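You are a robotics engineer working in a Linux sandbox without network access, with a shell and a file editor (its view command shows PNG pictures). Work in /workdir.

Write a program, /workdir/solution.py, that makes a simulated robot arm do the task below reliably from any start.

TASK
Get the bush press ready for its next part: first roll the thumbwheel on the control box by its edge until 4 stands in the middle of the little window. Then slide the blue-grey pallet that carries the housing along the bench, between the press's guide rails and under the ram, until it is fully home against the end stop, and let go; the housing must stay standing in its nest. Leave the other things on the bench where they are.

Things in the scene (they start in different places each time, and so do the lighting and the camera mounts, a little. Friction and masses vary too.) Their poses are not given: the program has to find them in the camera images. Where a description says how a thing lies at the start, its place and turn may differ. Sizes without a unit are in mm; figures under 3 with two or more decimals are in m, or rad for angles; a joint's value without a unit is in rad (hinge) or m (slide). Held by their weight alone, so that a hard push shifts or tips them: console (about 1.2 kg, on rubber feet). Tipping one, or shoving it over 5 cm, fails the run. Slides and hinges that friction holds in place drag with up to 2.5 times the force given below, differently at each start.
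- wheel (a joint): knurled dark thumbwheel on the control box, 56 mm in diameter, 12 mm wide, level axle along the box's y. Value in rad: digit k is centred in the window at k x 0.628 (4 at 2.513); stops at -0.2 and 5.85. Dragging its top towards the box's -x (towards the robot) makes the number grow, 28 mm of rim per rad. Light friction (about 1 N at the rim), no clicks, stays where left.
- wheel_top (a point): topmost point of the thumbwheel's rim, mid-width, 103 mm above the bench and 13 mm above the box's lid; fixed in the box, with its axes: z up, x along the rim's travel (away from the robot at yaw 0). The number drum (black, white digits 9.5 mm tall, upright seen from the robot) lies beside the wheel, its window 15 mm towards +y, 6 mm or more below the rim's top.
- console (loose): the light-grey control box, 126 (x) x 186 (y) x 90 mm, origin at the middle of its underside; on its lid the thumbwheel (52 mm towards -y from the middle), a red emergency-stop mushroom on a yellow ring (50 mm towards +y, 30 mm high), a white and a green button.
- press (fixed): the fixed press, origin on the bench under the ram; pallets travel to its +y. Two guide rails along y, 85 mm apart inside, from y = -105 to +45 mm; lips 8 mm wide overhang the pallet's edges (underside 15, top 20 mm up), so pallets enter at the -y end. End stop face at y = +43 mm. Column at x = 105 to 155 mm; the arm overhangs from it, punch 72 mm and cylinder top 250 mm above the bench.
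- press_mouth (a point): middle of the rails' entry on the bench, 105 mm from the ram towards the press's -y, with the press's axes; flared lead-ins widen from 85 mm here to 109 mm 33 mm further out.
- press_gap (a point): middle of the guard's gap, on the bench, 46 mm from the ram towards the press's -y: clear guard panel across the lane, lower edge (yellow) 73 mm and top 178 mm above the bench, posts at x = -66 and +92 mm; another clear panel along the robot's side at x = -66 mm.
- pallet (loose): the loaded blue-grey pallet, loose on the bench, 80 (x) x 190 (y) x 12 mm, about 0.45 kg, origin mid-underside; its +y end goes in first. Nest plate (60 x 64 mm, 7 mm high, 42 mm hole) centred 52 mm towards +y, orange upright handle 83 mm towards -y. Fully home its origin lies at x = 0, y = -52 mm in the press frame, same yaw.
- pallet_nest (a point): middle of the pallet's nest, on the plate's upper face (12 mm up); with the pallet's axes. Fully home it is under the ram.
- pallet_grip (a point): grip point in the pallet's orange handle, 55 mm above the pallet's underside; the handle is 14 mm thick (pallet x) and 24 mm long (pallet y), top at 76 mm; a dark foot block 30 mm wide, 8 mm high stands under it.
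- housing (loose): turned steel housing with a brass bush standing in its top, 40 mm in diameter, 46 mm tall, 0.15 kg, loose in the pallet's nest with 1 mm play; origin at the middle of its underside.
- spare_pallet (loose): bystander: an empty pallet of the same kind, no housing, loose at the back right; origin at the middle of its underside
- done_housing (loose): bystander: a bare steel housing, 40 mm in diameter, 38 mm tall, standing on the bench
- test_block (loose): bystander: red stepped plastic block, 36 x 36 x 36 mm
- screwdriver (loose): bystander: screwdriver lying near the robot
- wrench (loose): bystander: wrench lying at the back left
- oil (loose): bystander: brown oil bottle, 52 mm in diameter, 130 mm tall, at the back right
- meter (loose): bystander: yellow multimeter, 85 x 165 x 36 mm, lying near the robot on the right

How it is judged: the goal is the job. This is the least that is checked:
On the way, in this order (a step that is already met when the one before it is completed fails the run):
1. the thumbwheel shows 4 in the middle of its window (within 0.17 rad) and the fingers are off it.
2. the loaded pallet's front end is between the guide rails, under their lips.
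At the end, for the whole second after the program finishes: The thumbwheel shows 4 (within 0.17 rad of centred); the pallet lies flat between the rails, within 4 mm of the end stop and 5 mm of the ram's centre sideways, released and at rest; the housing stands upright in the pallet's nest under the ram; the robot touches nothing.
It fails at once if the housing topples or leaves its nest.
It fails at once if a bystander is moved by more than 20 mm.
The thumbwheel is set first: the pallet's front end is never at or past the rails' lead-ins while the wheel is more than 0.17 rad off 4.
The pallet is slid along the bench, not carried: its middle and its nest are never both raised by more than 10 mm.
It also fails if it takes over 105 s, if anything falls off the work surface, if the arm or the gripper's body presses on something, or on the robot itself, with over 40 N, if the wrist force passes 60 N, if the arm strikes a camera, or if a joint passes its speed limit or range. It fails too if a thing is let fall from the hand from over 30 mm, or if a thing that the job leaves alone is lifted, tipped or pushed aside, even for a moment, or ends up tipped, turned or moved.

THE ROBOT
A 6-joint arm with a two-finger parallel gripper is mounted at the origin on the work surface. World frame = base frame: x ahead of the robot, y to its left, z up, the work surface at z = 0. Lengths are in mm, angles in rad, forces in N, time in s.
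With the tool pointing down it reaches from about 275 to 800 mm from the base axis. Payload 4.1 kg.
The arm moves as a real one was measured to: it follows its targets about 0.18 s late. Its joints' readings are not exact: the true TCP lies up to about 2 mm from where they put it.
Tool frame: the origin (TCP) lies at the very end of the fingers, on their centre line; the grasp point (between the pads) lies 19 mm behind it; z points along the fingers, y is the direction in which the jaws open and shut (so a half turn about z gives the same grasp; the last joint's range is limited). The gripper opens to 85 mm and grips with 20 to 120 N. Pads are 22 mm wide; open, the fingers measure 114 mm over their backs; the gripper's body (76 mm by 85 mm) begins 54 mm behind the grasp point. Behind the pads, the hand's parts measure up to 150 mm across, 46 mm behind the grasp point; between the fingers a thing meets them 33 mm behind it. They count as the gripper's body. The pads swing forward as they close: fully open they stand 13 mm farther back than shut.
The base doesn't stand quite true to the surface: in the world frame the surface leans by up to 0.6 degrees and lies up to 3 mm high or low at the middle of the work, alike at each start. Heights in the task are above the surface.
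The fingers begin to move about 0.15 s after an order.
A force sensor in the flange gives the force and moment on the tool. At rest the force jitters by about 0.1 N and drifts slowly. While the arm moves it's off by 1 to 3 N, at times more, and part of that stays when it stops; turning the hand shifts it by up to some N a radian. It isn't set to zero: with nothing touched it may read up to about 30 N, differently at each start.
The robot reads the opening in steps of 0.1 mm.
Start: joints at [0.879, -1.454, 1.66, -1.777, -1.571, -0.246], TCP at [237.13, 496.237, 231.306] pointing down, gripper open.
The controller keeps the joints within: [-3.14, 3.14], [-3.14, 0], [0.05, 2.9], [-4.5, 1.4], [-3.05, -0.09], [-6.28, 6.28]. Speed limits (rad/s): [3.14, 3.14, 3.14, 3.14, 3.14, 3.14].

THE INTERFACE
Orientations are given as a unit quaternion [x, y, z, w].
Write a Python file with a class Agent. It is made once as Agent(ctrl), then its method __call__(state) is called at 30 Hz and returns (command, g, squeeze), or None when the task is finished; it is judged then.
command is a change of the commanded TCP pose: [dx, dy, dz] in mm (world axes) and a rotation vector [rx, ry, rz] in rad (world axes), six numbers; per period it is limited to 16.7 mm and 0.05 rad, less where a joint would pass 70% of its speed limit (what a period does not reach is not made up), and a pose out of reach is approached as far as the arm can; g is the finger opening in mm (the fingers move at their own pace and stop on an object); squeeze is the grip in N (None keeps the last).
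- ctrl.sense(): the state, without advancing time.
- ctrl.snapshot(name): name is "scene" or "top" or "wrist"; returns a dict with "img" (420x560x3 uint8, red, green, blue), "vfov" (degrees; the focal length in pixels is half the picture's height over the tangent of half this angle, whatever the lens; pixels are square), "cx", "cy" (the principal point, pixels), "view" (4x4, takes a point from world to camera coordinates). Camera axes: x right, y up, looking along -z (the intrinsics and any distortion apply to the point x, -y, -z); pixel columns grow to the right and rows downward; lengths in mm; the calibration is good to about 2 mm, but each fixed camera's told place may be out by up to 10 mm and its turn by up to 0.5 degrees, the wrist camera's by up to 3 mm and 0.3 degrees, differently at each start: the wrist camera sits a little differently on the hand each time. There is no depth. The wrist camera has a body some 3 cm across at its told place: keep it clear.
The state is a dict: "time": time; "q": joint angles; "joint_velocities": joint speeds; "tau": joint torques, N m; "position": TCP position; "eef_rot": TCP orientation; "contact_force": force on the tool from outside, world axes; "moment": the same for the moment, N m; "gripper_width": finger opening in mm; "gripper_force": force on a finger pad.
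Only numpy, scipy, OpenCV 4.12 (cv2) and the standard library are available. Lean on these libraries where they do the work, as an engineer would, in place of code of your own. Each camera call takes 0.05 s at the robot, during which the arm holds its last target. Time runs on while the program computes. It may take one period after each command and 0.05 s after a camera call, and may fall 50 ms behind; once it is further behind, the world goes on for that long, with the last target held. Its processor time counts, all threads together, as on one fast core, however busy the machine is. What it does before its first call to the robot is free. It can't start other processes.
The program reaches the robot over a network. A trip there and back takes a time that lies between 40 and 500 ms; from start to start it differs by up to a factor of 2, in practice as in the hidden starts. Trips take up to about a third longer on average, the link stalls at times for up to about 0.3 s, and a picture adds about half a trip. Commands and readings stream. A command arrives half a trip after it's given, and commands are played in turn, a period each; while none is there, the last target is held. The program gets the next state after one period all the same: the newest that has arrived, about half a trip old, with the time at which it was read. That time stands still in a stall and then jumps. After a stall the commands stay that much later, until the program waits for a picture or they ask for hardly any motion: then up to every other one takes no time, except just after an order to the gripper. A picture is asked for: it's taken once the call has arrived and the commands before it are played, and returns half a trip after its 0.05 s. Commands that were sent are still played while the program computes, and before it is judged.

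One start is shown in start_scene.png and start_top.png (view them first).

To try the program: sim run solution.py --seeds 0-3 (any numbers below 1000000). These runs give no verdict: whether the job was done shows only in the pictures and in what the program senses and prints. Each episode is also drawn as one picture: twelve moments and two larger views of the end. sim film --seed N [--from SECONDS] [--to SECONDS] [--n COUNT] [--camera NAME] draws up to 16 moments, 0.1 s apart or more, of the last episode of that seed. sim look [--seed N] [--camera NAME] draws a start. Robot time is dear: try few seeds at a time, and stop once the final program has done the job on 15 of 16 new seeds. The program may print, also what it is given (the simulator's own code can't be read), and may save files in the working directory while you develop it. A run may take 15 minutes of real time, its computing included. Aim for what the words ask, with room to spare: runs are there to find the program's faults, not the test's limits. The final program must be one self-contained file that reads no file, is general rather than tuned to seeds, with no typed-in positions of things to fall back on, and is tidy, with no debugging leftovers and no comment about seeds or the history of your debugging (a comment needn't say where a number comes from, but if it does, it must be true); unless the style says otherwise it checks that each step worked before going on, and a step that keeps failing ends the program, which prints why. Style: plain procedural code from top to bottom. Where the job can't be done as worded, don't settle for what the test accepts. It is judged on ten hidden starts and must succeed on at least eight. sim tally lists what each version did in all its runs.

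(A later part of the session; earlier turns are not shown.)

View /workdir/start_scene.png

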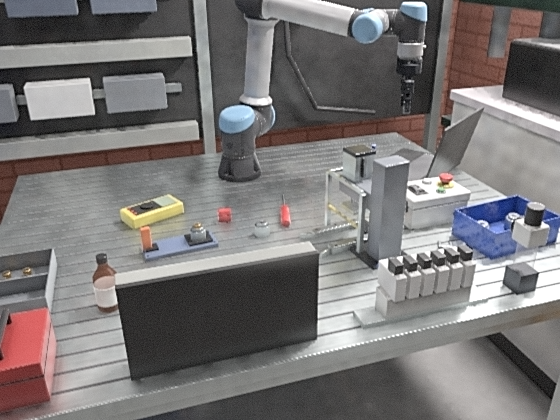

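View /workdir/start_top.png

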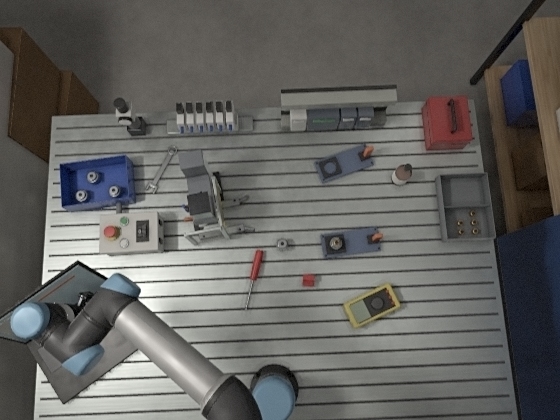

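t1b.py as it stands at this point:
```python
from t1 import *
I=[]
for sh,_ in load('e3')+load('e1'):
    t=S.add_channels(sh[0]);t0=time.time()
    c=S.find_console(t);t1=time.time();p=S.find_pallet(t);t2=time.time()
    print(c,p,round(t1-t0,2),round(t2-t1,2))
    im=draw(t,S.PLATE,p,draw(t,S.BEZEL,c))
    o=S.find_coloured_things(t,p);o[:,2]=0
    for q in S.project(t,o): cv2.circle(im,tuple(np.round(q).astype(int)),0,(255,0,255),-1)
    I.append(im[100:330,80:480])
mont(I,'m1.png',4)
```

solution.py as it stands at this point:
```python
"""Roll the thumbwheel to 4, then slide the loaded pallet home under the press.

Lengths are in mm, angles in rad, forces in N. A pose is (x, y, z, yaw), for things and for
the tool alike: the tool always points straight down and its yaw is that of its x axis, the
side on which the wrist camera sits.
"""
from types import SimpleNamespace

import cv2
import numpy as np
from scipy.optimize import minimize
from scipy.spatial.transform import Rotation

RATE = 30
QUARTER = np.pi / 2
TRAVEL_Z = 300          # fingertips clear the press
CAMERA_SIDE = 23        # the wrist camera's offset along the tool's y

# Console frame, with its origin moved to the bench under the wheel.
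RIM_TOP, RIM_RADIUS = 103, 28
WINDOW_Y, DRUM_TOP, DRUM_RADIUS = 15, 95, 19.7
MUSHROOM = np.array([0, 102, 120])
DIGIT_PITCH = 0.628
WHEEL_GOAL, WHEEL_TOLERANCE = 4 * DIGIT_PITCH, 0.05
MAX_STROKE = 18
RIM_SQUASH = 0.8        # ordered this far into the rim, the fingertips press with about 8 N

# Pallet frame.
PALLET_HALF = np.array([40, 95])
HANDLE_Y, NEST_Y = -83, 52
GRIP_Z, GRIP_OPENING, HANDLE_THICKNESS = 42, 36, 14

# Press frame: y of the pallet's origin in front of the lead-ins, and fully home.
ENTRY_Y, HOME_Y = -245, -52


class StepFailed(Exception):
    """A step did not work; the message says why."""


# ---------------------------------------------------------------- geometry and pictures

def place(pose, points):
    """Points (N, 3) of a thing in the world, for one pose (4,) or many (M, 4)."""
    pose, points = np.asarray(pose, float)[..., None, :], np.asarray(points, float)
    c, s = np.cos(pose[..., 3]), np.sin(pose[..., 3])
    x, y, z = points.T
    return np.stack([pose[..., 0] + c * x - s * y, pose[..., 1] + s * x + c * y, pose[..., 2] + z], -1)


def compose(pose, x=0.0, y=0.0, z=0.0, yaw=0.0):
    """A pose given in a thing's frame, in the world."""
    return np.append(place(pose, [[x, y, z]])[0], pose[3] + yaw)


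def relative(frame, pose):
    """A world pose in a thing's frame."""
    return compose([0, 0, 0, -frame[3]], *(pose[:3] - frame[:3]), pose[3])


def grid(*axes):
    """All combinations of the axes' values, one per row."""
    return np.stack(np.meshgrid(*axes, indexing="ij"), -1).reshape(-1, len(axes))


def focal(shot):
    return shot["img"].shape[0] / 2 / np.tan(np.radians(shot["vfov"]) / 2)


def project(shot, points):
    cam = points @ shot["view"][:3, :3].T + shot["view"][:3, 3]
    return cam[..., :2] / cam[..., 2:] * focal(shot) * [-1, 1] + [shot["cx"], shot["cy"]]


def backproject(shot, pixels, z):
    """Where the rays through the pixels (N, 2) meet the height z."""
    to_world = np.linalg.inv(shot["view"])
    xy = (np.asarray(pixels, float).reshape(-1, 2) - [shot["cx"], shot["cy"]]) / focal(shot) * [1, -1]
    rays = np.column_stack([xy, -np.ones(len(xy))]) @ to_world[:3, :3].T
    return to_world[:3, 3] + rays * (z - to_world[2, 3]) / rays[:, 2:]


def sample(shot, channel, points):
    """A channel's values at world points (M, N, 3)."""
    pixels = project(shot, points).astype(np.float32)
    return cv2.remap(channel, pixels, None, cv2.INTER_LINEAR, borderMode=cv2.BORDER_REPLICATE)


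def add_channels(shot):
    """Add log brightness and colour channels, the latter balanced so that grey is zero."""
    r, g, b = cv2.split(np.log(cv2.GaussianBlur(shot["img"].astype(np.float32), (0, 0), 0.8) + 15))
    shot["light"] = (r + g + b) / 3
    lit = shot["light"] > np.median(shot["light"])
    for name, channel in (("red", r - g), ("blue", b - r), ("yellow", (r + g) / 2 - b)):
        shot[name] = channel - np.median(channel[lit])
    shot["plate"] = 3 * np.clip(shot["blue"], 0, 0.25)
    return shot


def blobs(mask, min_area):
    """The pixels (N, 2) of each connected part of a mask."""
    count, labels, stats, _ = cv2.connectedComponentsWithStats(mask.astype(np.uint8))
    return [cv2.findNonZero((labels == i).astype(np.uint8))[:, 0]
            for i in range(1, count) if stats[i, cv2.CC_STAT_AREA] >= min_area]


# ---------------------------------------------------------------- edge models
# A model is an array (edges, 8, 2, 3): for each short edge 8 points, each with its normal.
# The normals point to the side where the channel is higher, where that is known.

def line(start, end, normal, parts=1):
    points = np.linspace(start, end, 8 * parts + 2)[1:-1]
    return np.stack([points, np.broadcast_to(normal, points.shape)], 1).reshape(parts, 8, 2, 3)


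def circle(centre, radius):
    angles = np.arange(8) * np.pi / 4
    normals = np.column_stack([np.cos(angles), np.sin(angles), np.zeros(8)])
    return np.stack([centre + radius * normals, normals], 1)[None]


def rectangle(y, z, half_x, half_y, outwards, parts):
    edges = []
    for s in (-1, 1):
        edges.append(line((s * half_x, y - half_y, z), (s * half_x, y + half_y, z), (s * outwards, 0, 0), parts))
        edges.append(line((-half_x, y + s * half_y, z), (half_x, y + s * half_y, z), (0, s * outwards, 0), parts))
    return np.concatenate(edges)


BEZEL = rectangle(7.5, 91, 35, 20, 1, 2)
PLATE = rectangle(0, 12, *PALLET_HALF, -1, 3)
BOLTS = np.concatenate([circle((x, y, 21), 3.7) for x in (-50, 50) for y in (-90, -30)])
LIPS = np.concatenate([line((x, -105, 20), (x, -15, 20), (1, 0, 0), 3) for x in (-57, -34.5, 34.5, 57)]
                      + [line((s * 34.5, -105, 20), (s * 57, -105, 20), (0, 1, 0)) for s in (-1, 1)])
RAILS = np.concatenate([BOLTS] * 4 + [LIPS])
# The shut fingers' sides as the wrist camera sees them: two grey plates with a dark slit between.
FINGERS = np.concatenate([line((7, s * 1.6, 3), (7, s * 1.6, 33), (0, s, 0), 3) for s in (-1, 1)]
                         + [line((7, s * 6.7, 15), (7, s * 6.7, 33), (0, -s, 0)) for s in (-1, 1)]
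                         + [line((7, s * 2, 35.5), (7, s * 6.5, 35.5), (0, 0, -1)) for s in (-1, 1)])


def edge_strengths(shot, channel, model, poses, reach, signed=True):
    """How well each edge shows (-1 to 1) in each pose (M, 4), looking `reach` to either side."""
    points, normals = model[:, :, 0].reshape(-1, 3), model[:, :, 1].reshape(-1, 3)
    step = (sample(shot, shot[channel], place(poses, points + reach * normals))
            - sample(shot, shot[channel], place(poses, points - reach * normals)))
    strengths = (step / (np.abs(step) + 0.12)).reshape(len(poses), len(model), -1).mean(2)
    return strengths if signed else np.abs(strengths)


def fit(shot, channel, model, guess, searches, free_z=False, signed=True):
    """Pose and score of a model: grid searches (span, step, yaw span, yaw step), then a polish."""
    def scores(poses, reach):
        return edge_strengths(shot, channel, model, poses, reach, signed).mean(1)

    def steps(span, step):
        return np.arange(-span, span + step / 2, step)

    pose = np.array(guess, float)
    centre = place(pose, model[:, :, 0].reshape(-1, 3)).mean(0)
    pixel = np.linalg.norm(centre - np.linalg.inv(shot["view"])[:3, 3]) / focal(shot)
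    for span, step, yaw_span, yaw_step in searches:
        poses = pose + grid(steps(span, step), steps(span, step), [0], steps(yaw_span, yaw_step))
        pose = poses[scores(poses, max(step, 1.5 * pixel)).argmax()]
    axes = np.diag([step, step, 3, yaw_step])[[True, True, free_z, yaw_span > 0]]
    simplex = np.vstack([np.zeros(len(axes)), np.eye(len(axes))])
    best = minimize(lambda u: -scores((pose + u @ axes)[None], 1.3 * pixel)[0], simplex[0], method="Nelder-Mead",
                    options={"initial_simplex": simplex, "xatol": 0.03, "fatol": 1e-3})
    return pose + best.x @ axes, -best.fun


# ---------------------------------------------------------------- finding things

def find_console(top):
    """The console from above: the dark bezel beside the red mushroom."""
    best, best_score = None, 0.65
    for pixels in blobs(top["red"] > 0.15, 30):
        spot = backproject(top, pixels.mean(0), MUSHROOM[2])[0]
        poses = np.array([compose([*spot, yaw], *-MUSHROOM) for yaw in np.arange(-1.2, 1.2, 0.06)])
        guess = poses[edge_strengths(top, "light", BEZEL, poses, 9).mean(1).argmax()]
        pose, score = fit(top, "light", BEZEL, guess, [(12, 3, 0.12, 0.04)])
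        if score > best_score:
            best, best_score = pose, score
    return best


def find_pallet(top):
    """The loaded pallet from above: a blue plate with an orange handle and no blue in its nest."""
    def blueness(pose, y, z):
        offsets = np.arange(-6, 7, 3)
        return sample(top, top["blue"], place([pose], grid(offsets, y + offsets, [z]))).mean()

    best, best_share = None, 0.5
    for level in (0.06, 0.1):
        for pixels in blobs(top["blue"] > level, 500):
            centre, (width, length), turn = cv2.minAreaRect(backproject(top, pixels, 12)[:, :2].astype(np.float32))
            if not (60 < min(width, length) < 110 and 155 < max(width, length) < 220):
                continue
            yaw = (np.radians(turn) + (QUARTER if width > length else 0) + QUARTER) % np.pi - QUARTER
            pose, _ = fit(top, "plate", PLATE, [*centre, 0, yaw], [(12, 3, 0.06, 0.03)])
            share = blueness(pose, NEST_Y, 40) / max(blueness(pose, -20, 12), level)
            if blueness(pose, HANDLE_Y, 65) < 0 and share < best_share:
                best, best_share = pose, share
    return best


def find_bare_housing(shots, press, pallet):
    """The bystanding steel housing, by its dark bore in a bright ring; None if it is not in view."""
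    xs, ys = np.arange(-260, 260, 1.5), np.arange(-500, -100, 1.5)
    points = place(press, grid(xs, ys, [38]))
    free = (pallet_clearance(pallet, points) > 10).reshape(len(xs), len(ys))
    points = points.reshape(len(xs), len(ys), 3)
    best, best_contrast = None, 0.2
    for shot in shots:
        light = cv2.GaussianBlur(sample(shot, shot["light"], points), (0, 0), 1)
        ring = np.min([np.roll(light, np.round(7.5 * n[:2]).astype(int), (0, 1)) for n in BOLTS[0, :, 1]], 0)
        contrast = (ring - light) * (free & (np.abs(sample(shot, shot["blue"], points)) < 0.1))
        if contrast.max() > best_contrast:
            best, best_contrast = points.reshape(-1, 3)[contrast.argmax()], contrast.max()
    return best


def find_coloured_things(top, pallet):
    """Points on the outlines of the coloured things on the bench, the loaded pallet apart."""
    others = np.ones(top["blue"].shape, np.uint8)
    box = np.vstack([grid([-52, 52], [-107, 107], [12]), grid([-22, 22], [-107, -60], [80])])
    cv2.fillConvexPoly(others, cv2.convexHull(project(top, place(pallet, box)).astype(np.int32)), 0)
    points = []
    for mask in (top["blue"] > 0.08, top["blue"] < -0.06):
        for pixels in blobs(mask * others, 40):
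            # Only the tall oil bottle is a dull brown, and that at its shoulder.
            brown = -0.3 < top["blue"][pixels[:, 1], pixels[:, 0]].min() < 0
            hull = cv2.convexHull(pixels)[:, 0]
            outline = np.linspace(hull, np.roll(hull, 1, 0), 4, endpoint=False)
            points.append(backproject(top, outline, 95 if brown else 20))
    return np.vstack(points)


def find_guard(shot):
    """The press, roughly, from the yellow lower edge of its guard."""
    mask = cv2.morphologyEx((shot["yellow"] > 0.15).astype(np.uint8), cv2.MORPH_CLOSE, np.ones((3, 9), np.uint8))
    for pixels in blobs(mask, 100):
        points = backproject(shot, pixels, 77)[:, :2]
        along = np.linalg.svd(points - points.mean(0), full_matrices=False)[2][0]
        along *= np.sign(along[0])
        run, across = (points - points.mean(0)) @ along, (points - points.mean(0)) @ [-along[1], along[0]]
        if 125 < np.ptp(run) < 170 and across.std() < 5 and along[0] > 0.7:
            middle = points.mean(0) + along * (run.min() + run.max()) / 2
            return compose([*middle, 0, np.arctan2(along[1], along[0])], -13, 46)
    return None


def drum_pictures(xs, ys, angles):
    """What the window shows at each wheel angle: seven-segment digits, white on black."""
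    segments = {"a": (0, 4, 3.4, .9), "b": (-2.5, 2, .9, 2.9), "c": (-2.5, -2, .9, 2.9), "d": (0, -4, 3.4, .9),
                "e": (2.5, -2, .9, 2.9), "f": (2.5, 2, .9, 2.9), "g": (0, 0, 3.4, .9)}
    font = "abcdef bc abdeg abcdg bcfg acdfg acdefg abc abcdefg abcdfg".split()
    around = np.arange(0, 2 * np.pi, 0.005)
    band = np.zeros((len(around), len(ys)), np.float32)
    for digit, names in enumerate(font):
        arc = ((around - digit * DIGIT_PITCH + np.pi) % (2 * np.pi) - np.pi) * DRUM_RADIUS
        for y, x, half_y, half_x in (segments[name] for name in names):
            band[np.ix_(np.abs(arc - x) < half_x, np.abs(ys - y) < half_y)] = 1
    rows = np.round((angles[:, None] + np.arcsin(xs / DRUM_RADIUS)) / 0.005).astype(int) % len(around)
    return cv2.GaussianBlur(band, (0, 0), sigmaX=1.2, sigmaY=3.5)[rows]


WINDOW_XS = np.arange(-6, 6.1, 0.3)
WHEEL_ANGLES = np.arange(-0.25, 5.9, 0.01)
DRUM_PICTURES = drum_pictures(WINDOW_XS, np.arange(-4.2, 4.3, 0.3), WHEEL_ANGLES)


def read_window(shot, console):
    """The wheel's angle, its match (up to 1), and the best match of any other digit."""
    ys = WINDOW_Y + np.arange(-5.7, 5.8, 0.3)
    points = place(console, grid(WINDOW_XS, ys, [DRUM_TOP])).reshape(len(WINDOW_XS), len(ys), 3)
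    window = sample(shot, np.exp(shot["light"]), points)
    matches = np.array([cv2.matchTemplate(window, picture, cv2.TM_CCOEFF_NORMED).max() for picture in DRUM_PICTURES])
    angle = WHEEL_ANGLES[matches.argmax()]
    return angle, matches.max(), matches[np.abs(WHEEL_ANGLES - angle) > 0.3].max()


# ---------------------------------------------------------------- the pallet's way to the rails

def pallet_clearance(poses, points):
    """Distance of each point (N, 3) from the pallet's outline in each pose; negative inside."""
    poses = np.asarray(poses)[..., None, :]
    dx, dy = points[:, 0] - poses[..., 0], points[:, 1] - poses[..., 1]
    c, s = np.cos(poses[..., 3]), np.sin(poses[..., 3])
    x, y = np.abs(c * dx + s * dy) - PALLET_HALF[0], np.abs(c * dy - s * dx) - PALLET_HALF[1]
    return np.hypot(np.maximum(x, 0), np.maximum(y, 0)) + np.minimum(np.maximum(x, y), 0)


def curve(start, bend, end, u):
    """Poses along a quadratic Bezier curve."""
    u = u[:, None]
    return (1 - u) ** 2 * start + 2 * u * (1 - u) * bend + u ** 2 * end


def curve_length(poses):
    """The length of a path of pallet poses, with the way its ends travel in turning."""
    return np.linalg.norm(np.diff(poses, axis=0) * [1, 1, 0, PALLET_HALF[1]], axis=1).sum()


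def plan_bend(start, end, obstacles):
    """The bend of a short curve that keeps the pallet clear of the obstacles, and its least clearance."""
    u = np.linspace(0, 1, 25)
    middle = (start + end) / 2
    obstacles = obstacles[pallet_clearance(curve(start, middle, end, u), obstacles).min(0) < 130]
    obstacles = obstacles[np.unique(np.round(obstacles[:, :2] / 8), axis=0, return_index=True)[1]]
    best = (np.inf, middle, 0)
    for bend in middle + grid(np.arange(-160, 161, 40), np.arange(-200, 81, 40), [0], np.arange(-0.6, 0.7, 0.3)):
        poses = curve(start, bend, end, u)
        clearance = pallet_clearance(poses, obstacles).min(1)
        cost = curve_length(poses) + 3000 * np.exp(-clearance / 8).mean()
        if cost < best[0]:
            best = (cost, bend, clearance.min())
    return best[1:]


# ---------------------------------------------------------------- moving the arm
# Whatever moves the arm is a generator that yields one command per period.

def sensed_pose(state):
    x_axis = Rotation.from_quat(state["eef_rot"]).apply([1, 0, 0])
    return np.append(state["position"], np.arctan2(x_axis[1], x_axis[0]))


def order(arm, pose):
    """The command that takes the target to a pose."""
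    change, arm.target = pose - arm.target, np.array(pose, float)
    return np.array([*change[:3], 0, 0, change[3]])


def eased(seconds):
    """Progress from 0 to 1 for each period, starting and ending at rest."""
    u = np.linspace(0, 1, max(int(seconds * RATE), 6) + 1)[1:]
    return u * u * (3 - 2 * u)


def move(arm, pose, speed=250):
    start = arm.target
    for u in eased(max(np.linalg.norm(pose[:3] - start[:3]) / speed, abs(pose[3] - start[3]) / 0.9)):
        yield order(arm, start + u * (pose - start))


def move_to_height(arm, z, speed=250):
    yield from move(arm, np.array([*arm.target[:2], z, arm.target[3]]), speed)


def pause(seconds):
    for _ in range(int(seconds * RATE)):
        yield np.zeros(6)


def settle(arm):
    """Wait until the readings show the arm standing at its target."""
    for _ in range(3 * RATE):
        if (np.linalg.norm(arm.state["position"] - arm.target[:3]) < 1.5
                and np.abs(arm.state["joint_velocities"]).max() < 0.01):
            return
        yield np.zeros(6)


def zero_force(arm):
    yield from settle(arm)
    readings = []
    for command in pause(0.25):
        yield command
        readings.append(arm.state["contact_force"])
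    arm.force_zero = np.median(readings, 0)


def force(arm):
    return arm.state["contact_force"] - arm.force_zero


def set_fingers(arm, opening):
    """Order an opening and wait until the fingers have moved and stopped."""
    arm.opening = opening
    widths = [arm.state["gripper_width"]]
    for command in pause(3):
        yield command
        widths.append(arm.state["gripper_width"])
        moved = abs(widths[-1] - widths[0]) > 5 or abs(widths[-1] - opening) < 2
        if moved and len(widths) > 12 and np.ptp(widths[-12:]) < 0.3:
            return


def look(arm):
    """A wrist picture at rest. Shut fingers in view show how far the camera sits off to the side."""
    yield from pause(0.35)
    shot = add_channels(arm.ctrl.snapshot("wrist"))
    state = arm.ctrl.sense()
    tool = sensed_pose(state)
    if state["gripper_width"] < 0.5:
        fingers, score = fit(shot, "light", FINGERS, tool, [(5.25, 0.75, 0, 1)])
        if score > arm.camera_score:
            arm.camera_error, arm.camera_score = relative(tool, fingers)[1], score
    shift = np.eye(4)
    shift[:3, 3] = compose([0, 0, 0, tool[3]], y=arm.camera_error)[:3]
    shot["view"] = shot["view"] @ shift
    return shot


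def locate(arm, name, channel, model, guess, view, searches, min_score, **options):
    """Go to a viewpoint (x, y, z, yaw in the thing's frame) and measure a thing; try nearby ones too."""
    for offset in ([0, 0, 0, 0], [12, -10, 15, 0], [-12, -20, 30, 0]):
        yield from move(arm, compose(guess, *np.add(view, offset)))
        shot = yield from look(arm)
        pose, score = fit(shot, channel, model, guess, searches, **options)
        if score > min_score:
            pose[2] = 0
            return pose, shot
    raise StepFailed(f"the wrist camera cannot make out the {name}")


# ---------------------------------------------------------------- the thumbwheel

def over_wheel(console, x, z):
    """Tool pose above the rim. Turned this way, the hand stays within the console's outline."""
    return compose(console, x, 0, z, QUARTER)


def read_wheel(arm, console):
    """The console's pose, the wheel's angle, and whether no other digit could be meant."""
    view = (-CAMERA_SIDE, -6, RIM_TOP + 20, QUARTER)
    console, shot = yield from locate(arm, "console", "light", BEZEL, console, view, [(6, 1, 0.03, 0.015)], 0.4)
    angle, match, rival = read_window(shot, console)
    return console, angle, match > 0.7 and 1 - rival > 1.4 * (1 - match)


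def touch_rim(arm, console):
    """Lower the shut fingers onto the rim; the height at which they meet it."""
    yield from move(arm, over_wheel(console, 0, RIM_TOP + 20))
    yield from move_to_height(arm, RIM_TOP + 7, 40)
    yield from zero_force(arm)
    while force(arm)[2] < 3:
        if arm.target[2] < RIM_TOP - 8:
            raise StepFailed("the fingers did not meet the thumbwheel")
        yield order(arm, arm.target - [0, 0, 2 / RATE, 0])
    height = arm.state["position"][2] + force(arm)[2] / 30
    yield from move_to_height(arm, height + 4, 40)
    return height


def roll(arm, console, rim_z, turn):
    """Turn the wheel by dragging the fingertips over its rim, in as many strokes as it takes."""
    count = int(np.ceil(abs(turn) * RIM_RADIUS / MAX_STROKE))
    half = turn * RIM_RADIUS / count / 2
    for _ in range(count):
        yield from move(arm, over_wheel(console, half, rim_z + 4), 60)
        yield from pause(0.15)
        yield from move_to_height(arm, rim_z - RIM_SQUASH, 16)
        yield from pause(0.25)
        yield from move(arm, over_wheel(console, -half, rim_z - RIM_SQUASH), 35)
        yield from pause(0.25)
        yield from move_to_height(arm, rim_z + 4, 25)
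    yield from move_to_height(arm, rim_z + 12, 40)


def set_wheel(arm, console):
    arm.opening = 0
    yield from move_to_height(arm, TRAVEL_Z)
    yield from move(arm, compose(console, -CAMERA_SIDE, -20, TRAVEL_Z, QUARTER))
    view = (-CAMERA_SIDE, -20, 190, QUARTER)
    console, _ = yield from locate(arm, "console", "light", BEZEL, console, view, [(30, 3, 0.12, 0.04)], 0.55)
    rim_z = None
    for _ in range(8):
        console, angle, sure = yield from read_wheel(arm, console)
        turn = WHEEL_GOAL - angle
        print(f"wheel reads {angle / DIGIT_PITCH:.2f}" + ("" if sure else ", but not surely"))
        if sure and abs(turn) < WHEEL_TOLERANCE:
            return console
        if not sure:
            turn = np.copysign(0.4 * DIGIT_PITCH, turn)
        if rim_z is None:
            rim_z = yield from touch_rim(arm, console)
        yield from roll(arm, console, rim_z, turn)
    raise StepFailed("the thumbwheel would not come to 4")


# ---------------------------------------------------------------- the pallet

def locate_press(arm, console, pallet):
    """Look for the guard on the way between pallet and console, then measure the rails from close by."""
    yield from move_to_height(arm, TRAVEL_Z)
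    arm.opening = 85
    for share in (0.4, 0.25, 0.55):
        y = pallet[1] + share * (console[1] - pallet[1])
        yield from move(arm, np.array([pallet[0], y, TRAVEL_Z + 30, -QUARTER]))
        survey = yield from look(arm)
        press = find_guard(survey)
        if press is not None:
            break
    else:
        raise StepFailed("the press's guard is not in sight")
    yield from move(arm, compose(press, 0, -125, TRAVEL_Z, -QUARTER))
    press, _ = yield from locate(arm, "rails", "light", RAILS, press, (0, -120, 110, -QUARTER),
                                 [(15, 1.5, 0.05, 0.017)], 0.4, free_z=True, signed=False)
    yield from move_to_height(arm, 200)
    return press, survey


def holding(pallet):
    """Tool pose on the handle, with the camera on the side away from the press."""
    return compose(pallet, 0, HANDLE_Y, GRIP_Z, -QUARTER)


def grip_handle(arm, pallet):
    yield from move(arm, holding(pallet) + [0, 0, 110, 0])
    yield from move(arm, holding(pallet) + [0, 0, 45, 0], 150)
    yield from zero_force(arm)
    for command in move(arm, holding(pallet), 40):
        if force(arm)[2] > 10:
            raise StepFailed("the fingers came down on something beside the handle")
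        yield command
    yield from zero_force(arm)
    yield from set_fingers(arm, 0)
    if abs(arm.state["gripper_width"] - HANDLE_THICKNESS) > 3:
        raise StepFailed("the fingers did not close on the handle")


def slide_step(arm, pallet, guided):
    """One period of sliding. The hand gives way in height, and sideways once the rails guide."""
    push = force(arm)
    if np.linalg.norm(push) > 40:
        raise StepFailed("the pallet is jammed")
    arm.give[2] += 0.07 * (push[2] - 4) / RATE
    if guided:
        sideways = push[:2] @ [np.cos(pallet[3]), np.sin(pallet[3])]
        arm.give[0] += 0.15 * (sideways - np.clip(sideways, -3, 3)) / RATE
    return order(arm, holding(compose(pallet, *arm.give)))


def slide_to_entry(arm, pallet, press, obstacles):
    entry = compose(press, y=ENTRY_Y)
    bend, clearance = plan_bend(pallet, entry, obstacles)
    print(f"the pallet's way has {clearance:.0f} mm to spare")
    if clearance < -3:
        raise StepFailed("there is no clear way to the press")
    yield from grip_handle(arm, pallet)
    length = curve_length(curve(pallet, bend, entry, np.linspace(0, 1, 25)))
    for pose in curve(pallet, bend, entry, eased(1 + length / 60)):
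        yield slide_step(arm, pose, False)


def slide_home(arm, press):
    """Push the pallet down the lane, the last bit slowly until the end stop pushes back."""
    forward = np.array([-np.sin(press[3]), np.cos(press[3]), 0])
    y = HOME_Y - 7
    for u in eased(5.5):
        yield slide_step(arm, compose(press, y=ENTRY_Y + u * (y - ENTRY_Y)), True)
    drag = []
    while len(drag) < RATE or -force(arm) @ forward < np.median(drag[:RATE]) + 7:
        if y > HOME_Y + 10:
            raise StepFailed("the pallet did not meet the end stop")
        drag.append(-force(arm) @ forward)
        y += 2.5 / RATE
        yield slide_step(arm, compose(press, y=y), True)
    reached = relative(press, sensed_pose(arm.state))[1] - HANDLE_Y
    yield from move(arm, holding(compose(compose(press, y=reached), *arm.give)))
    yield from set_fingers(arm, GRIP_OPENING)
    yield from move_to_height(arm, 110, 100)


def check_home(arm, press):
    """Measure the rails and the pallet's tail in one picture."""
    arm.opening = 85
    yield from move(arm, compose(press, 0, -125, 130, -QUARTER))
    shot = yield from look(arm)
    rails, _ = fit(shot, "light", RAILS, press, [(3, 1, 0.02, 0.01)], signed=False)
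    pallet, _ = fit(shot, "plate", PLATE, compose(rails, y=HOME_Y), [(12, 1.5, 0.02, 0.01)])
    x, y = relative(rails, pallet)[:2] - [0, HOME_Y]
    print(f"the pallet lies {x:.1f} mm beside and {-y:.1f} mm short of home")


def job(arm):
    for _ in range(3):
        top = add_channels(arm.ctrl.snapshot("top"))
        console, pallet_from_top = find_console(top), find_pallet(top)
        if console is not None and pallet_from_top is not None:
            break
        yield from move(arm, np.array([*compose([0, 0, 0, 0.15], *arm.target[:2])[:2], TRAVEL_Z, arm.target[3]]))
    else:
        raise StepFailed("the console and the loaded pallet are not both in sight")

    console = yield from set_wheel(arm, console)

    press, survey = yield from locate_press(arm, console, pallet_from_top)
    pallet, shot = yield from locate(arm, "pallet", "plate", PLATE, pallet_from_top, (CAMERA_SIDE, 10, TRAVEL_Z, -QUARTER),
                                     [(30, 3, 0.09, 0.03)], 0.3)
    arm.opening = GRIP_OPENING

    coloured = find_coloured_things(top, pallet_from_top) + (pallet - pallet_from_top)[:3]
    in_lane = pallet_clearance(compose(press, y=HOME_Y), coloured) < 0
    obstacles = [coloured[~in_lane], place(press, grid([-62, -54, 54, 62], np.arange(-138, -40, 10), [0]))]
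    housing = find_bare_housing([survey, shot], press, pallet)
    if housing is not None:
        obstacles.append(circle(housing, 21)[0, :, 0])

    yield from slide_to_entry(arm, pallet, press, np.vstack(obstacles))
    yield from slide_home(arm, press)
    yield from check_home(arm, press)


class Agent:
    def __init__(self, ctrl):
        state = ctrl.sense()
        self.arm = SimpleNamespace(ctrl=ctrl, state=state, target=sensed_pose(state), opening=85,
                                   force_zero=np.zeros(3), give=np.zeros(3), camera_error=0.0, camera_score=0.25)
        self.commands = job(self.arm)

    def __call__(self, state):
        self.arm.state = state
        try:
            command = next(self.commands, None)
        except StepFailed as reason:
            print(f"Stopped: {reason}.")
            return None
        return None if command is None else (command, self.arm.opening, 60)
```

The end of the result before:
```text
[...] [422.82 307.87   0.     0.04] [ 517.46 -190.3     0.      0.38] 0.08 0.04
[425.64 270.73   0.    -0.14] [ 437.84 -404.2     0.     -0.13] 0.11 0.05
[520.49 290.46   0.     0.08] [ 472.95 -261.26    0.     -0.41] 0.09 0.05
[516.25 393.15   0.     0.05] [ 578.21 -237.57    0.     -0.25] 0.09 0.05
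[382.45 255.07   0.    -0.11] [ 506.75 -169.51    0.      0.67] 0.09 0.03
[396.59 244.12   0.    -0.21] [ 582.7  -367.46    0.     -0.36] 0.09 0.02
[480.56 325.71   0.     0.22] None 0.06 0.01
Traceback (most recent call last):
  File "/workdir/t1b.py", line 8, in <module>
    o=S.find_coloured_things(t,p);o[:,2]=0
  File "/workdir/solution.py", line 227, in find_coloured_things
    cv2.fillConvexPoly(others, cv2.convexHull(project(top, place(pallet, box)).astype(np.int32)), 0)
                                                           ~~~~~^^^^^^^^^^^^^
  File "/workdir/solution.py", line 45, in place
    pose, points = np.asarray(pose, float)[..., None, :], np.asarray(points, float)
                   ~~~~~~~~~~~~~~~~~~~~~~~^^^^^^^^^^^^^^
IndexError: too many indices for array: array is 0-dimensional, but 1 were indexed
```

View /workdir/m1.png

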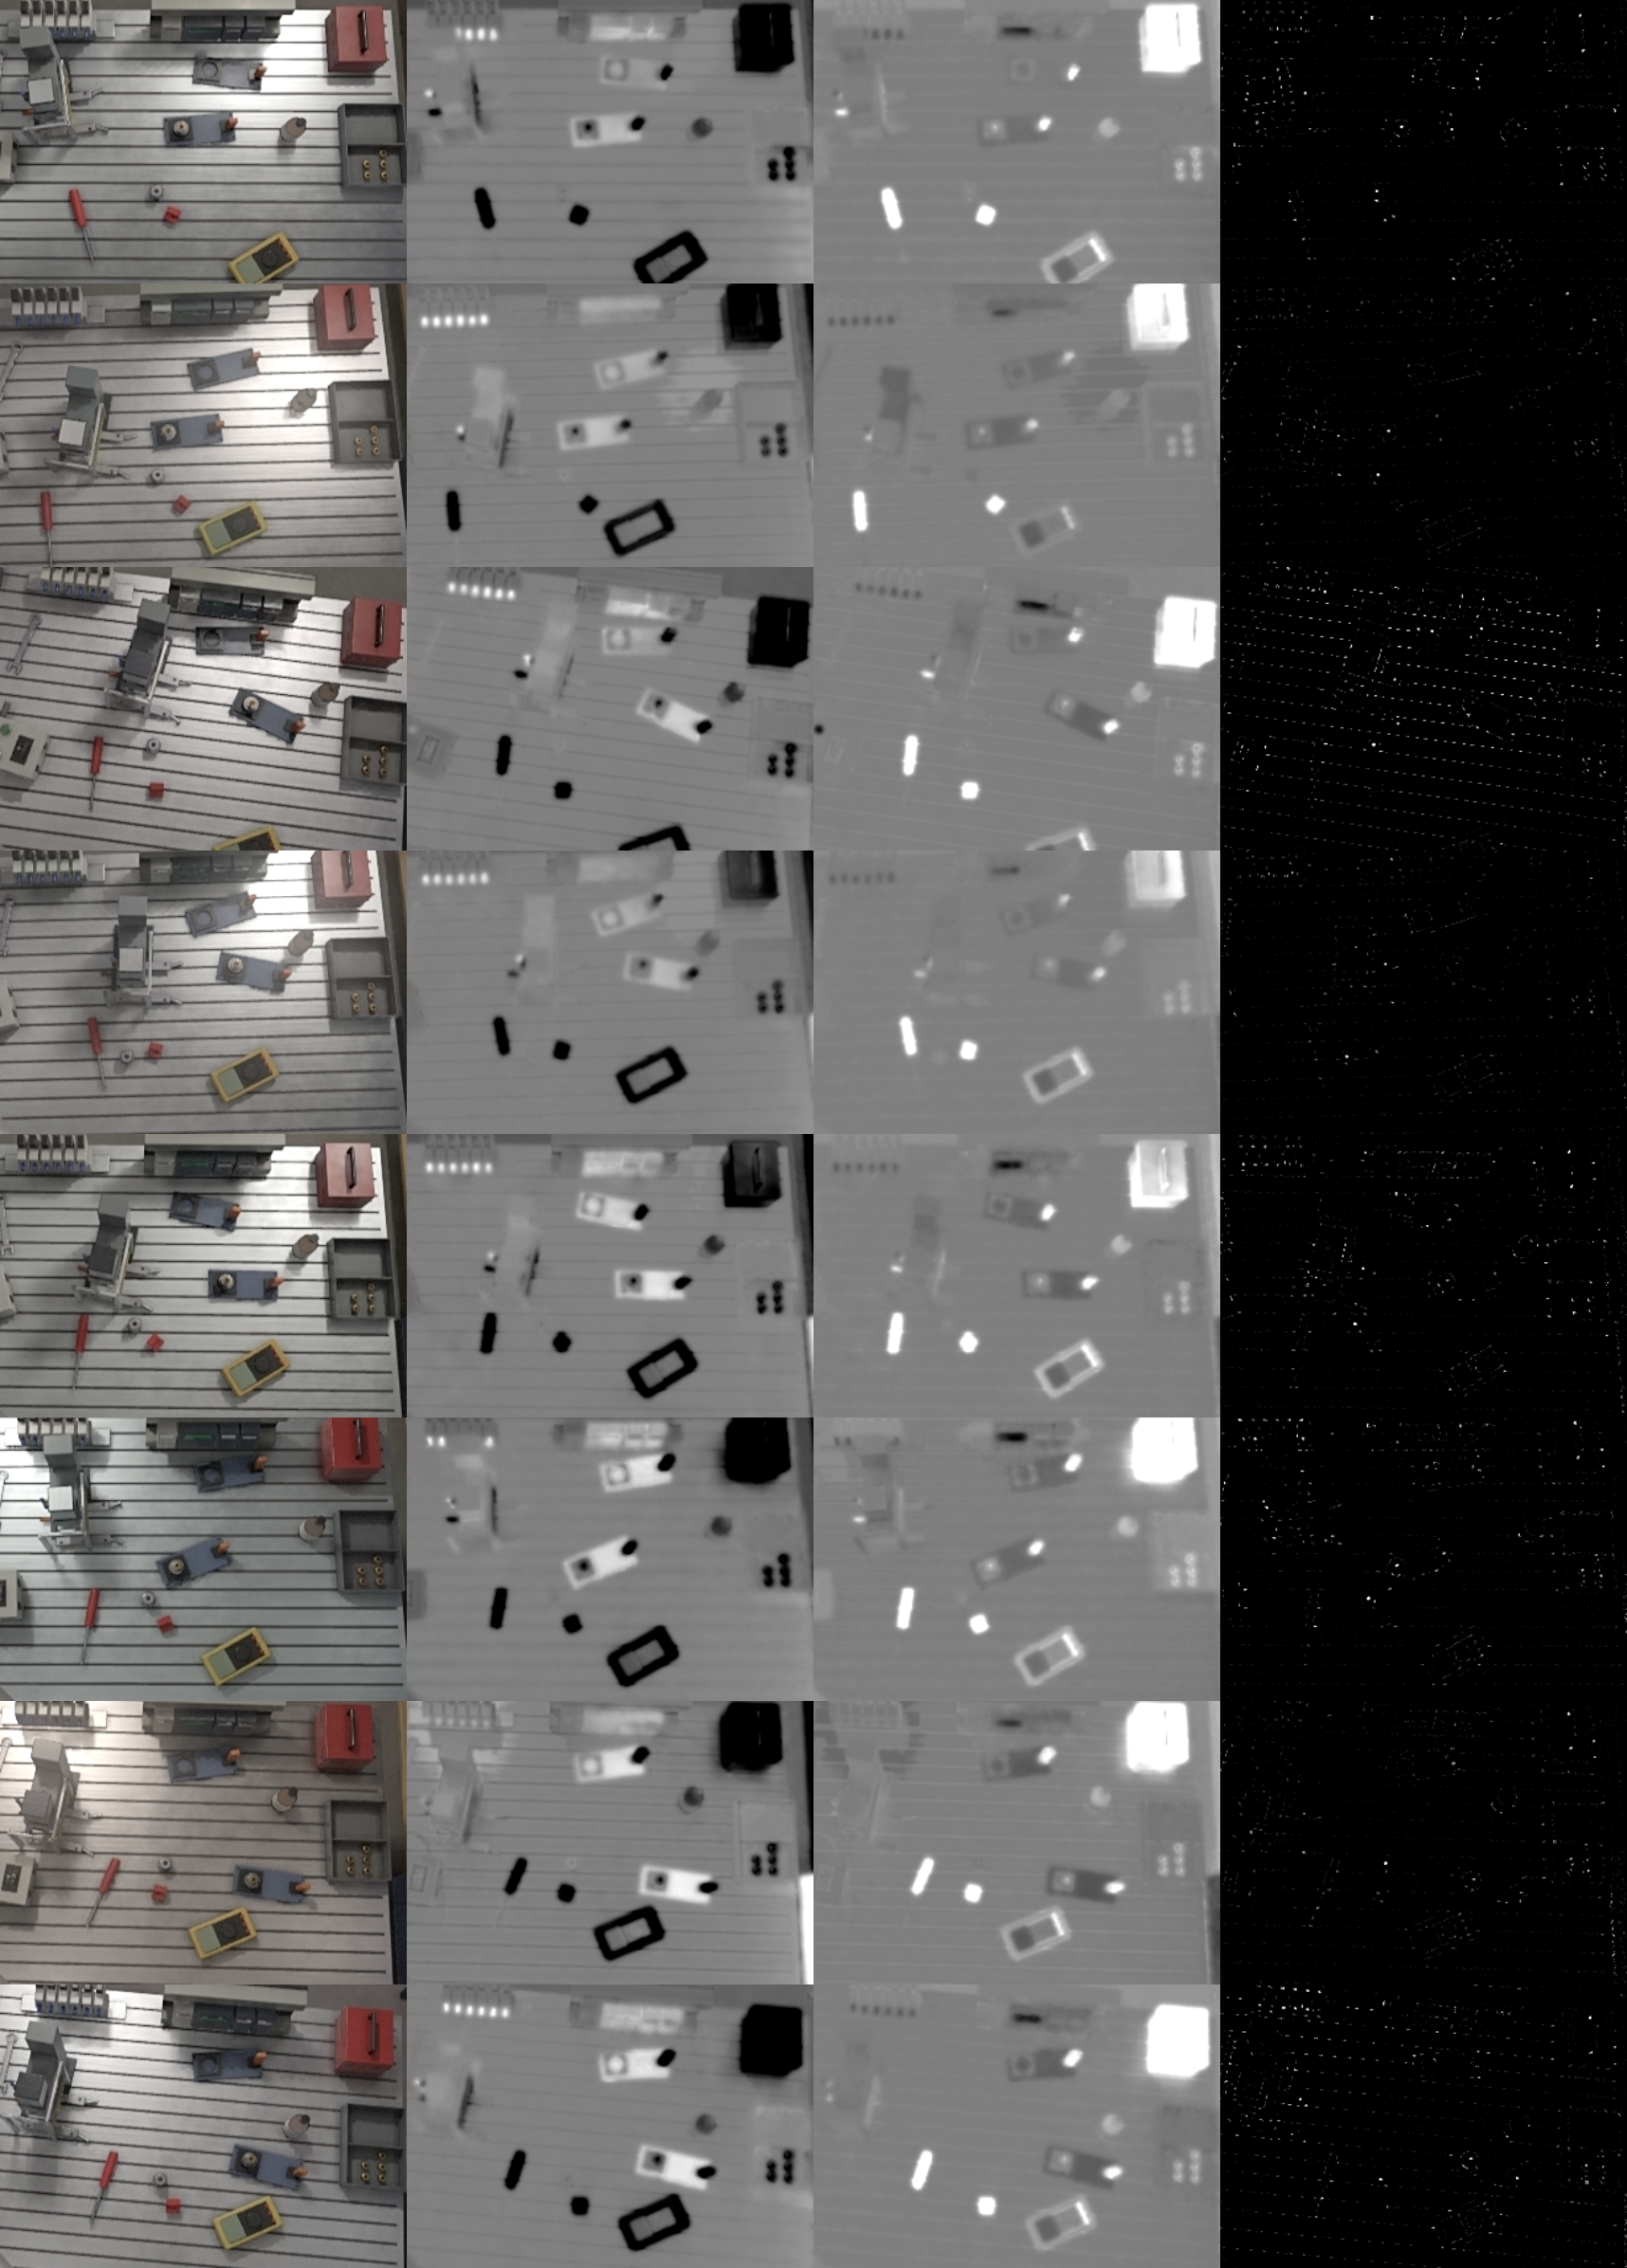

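```bash
cd /workdir; python3 - <<'E'
s=open('solution.py').read()
s=s.replace('''for level in (0.06, 0.1):
        for pixels in blobs(top["blue"] > level, 500):''','''for level in (0.035, 0.06, 0.1):
        for pixels in blobs(top["blue"] > level, 400, bridge=5):''')
s=s.replace('''def blobs(mask, min_area):
    """The pixels (N, 2) of each connected part of a mask."""
    count, labels, stats, _ = cv2.connectedComponentsWithStats(mask.astype(np.uint8))''','''def blobs(mask, min_area, bridge=1):
    """The pixels (N, 2) of each connected part of a mask, with gaps narrower than `bridge` closed."""
    mask = cv2.morphologyEx(mask.astype(np.uint8), cv2.MORPH_CLOSE, np.ones((bridge, bridge), np.uint8))
    count, labels, stats, _ = cv2.connectedComponentsWithStats(mask)''')
s=s.replace('''    mask = cv2.morphologyEx((shot["yellow"] > 0.15).astype(np.uint8), cv2.MORPH_CLOSE, np.ones((3, 9), np.uint8))
    for pixels in blobs(mask, 100):''','''    for pixels in (b for level in (0.15, 0.08, 0.25) for b in blobs(shot["yellow"] > level, 100, bridge=7)):''')
open('solution.py','w').write(s)
E
sed -i 's/^            if blueness(pose, HANDLE_Y, 65)/            print("   ",level,pose,share,blueness(pose, HANDLE_Y, 65))#DBG\n&/' solution.py; python3 t1b.py | tail -42; sed -i '/#DBG/d' solution.py
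```

View /workdir/m1.png

```text
[396.59 244.12   0.    -0.21] [ 582.49 -368.58    0.     -0.36] 0.09 0.05
    0.035 [ 736.18 -278.79    0.      0.3 ] 1.2097849 -0.17127298
    0.035 [ 569.71 -361.07    0.     -0.24] -1.0132338 -0.22594106
    0.1 [ 973.03 -897.45    0.      1.5 ] 1.1033535 -0.050145615
[480.56 325.71   0.     0.22] [ 569.71 -361.07    0.     -0.24] 0.06 0.03
    0.035 [ 494.72 -269.21    0.      0.26] -0.64131445 -0.38657284
    0.06 [ 494.7  -269.61    0.      0.26] -0.65486944 -0.3867626
    0.1 [ 494.7  -269.55    0.      0.26] -0.65487266 -0.3872738
[433.85 379.56   0.    -0.2 ] [ 494.7  -269.55    0.      0.26] 0.09 0.03
    0.035 [ 740.88 -217.16    0.     -0.23] 0.99115336 -0.5093181
    0.035 [ 532.08 -323.44    0.     -0.01] -0.77789015 -0.42467105
    0.06 [ 741.03 -217.      0.     -0.23] 0.9878168 -0.5099618
    0.06 [ 532.02 -323.92    0.     -0.01] -0.78831697 -0.4207579
    0.1 [ 740.85 -217.18    0.     -0.23] 0.98951936 -0.5105101
    0.1 [ 532.13 -323.26    0.     -0.01] -0.7726202 -0.42506167
[488.62 346.02   0.     0.28] [ 532.02 -323.92    0.     -0.01] 0.11 0.06
    0.035 [ 758.19 -230.73    0.     -0.04] 0.78389597 -0.5454812
    0.035 [ 564.9  -193.18    0.      0.59] -0.95560724 -0.36404282
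    0.06 [ 758.11 -230.59    0.     -0.04] 0.78628373 -0.5460054
    0.06 [ 564.78 -193.03    0.      0.6 ] -0.94400245 -0.36496556
    0.1 [ 758.3  -230.72    0.     -0.04] 0.77829075 -0.5483638
    0.1 [ 564.75 -193.3     0.      0.6 ] -0.95475847 -0.3636316
[502.84 282.45   0.    -0.31] [ 564.9  -193.18    0.      0.59] 0.08 0.06
    0.035 [ 581.83 -150.36    0.      0.93] -0.7017502 -0.39582562
    0.06 [ 582.3  -150.22    0.      0.93] -0.7205698 -0.3925606
    0.1 [ 582.15 -150.3     0.      0.93] -0.7148962 -0.39352235
[386.67 176.23   0.    -0.33] [ 582.3  -150.22    0.      0.93] 0.09 0.03
    0.035 [ 505.16 -385.74    0.      0.27] -0.8825221 -0.31002524
    0.06 [ 505.13 -385.96    0.      0.27] -0.8950525 -0.3083252
    0.1 [ 754.68 -254.63    0.      0.37] 0.8909295 -0.3824258
[370.78 293.38   0.    -0.07] [ 505.13 -385.96    0.      0.27] 0.09 0.04
    0.035 [ 717.68 -243.73    0.     -0.09] 0.88478315 -0.5027364
    0.035 [ 528.29 -321.      0.     -0.42] -0.6578818 -0.4670843
    0.06 [ 716.93 -245.4     0.     -0.12] 0.866109 -0.51908344
    0.06 [ 528.38 -321.18    0.     -0.42] -0.6797782 -0.4696788
    0.1 [ 716.82 -245.2     0.     -0.12] 0.8705665 -0.5204643
    0.1 [ 528.28 -321.2     0.     -0.42] -0.671568 -0.46793586
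[452.7  353.69   0.     0.1 ] [ 528.38 -321.18    0.     -0.42] 0.11 0.06
    0.035 [ 522.67 -345.72    0.     -0.36] -0.98627937 -0.46252808
    0.06 [ 522.54 -345.6     0.     -0.36] -0.9762938 -0.4642255
    0.1 [ 522.58 -345.56    0.     -0.36] -0.9808521 -0.4670076
[425.32 304.84   0.    -0.13] [ 522.67 -345.72    0.     -0.36] 0.09 0.04
```

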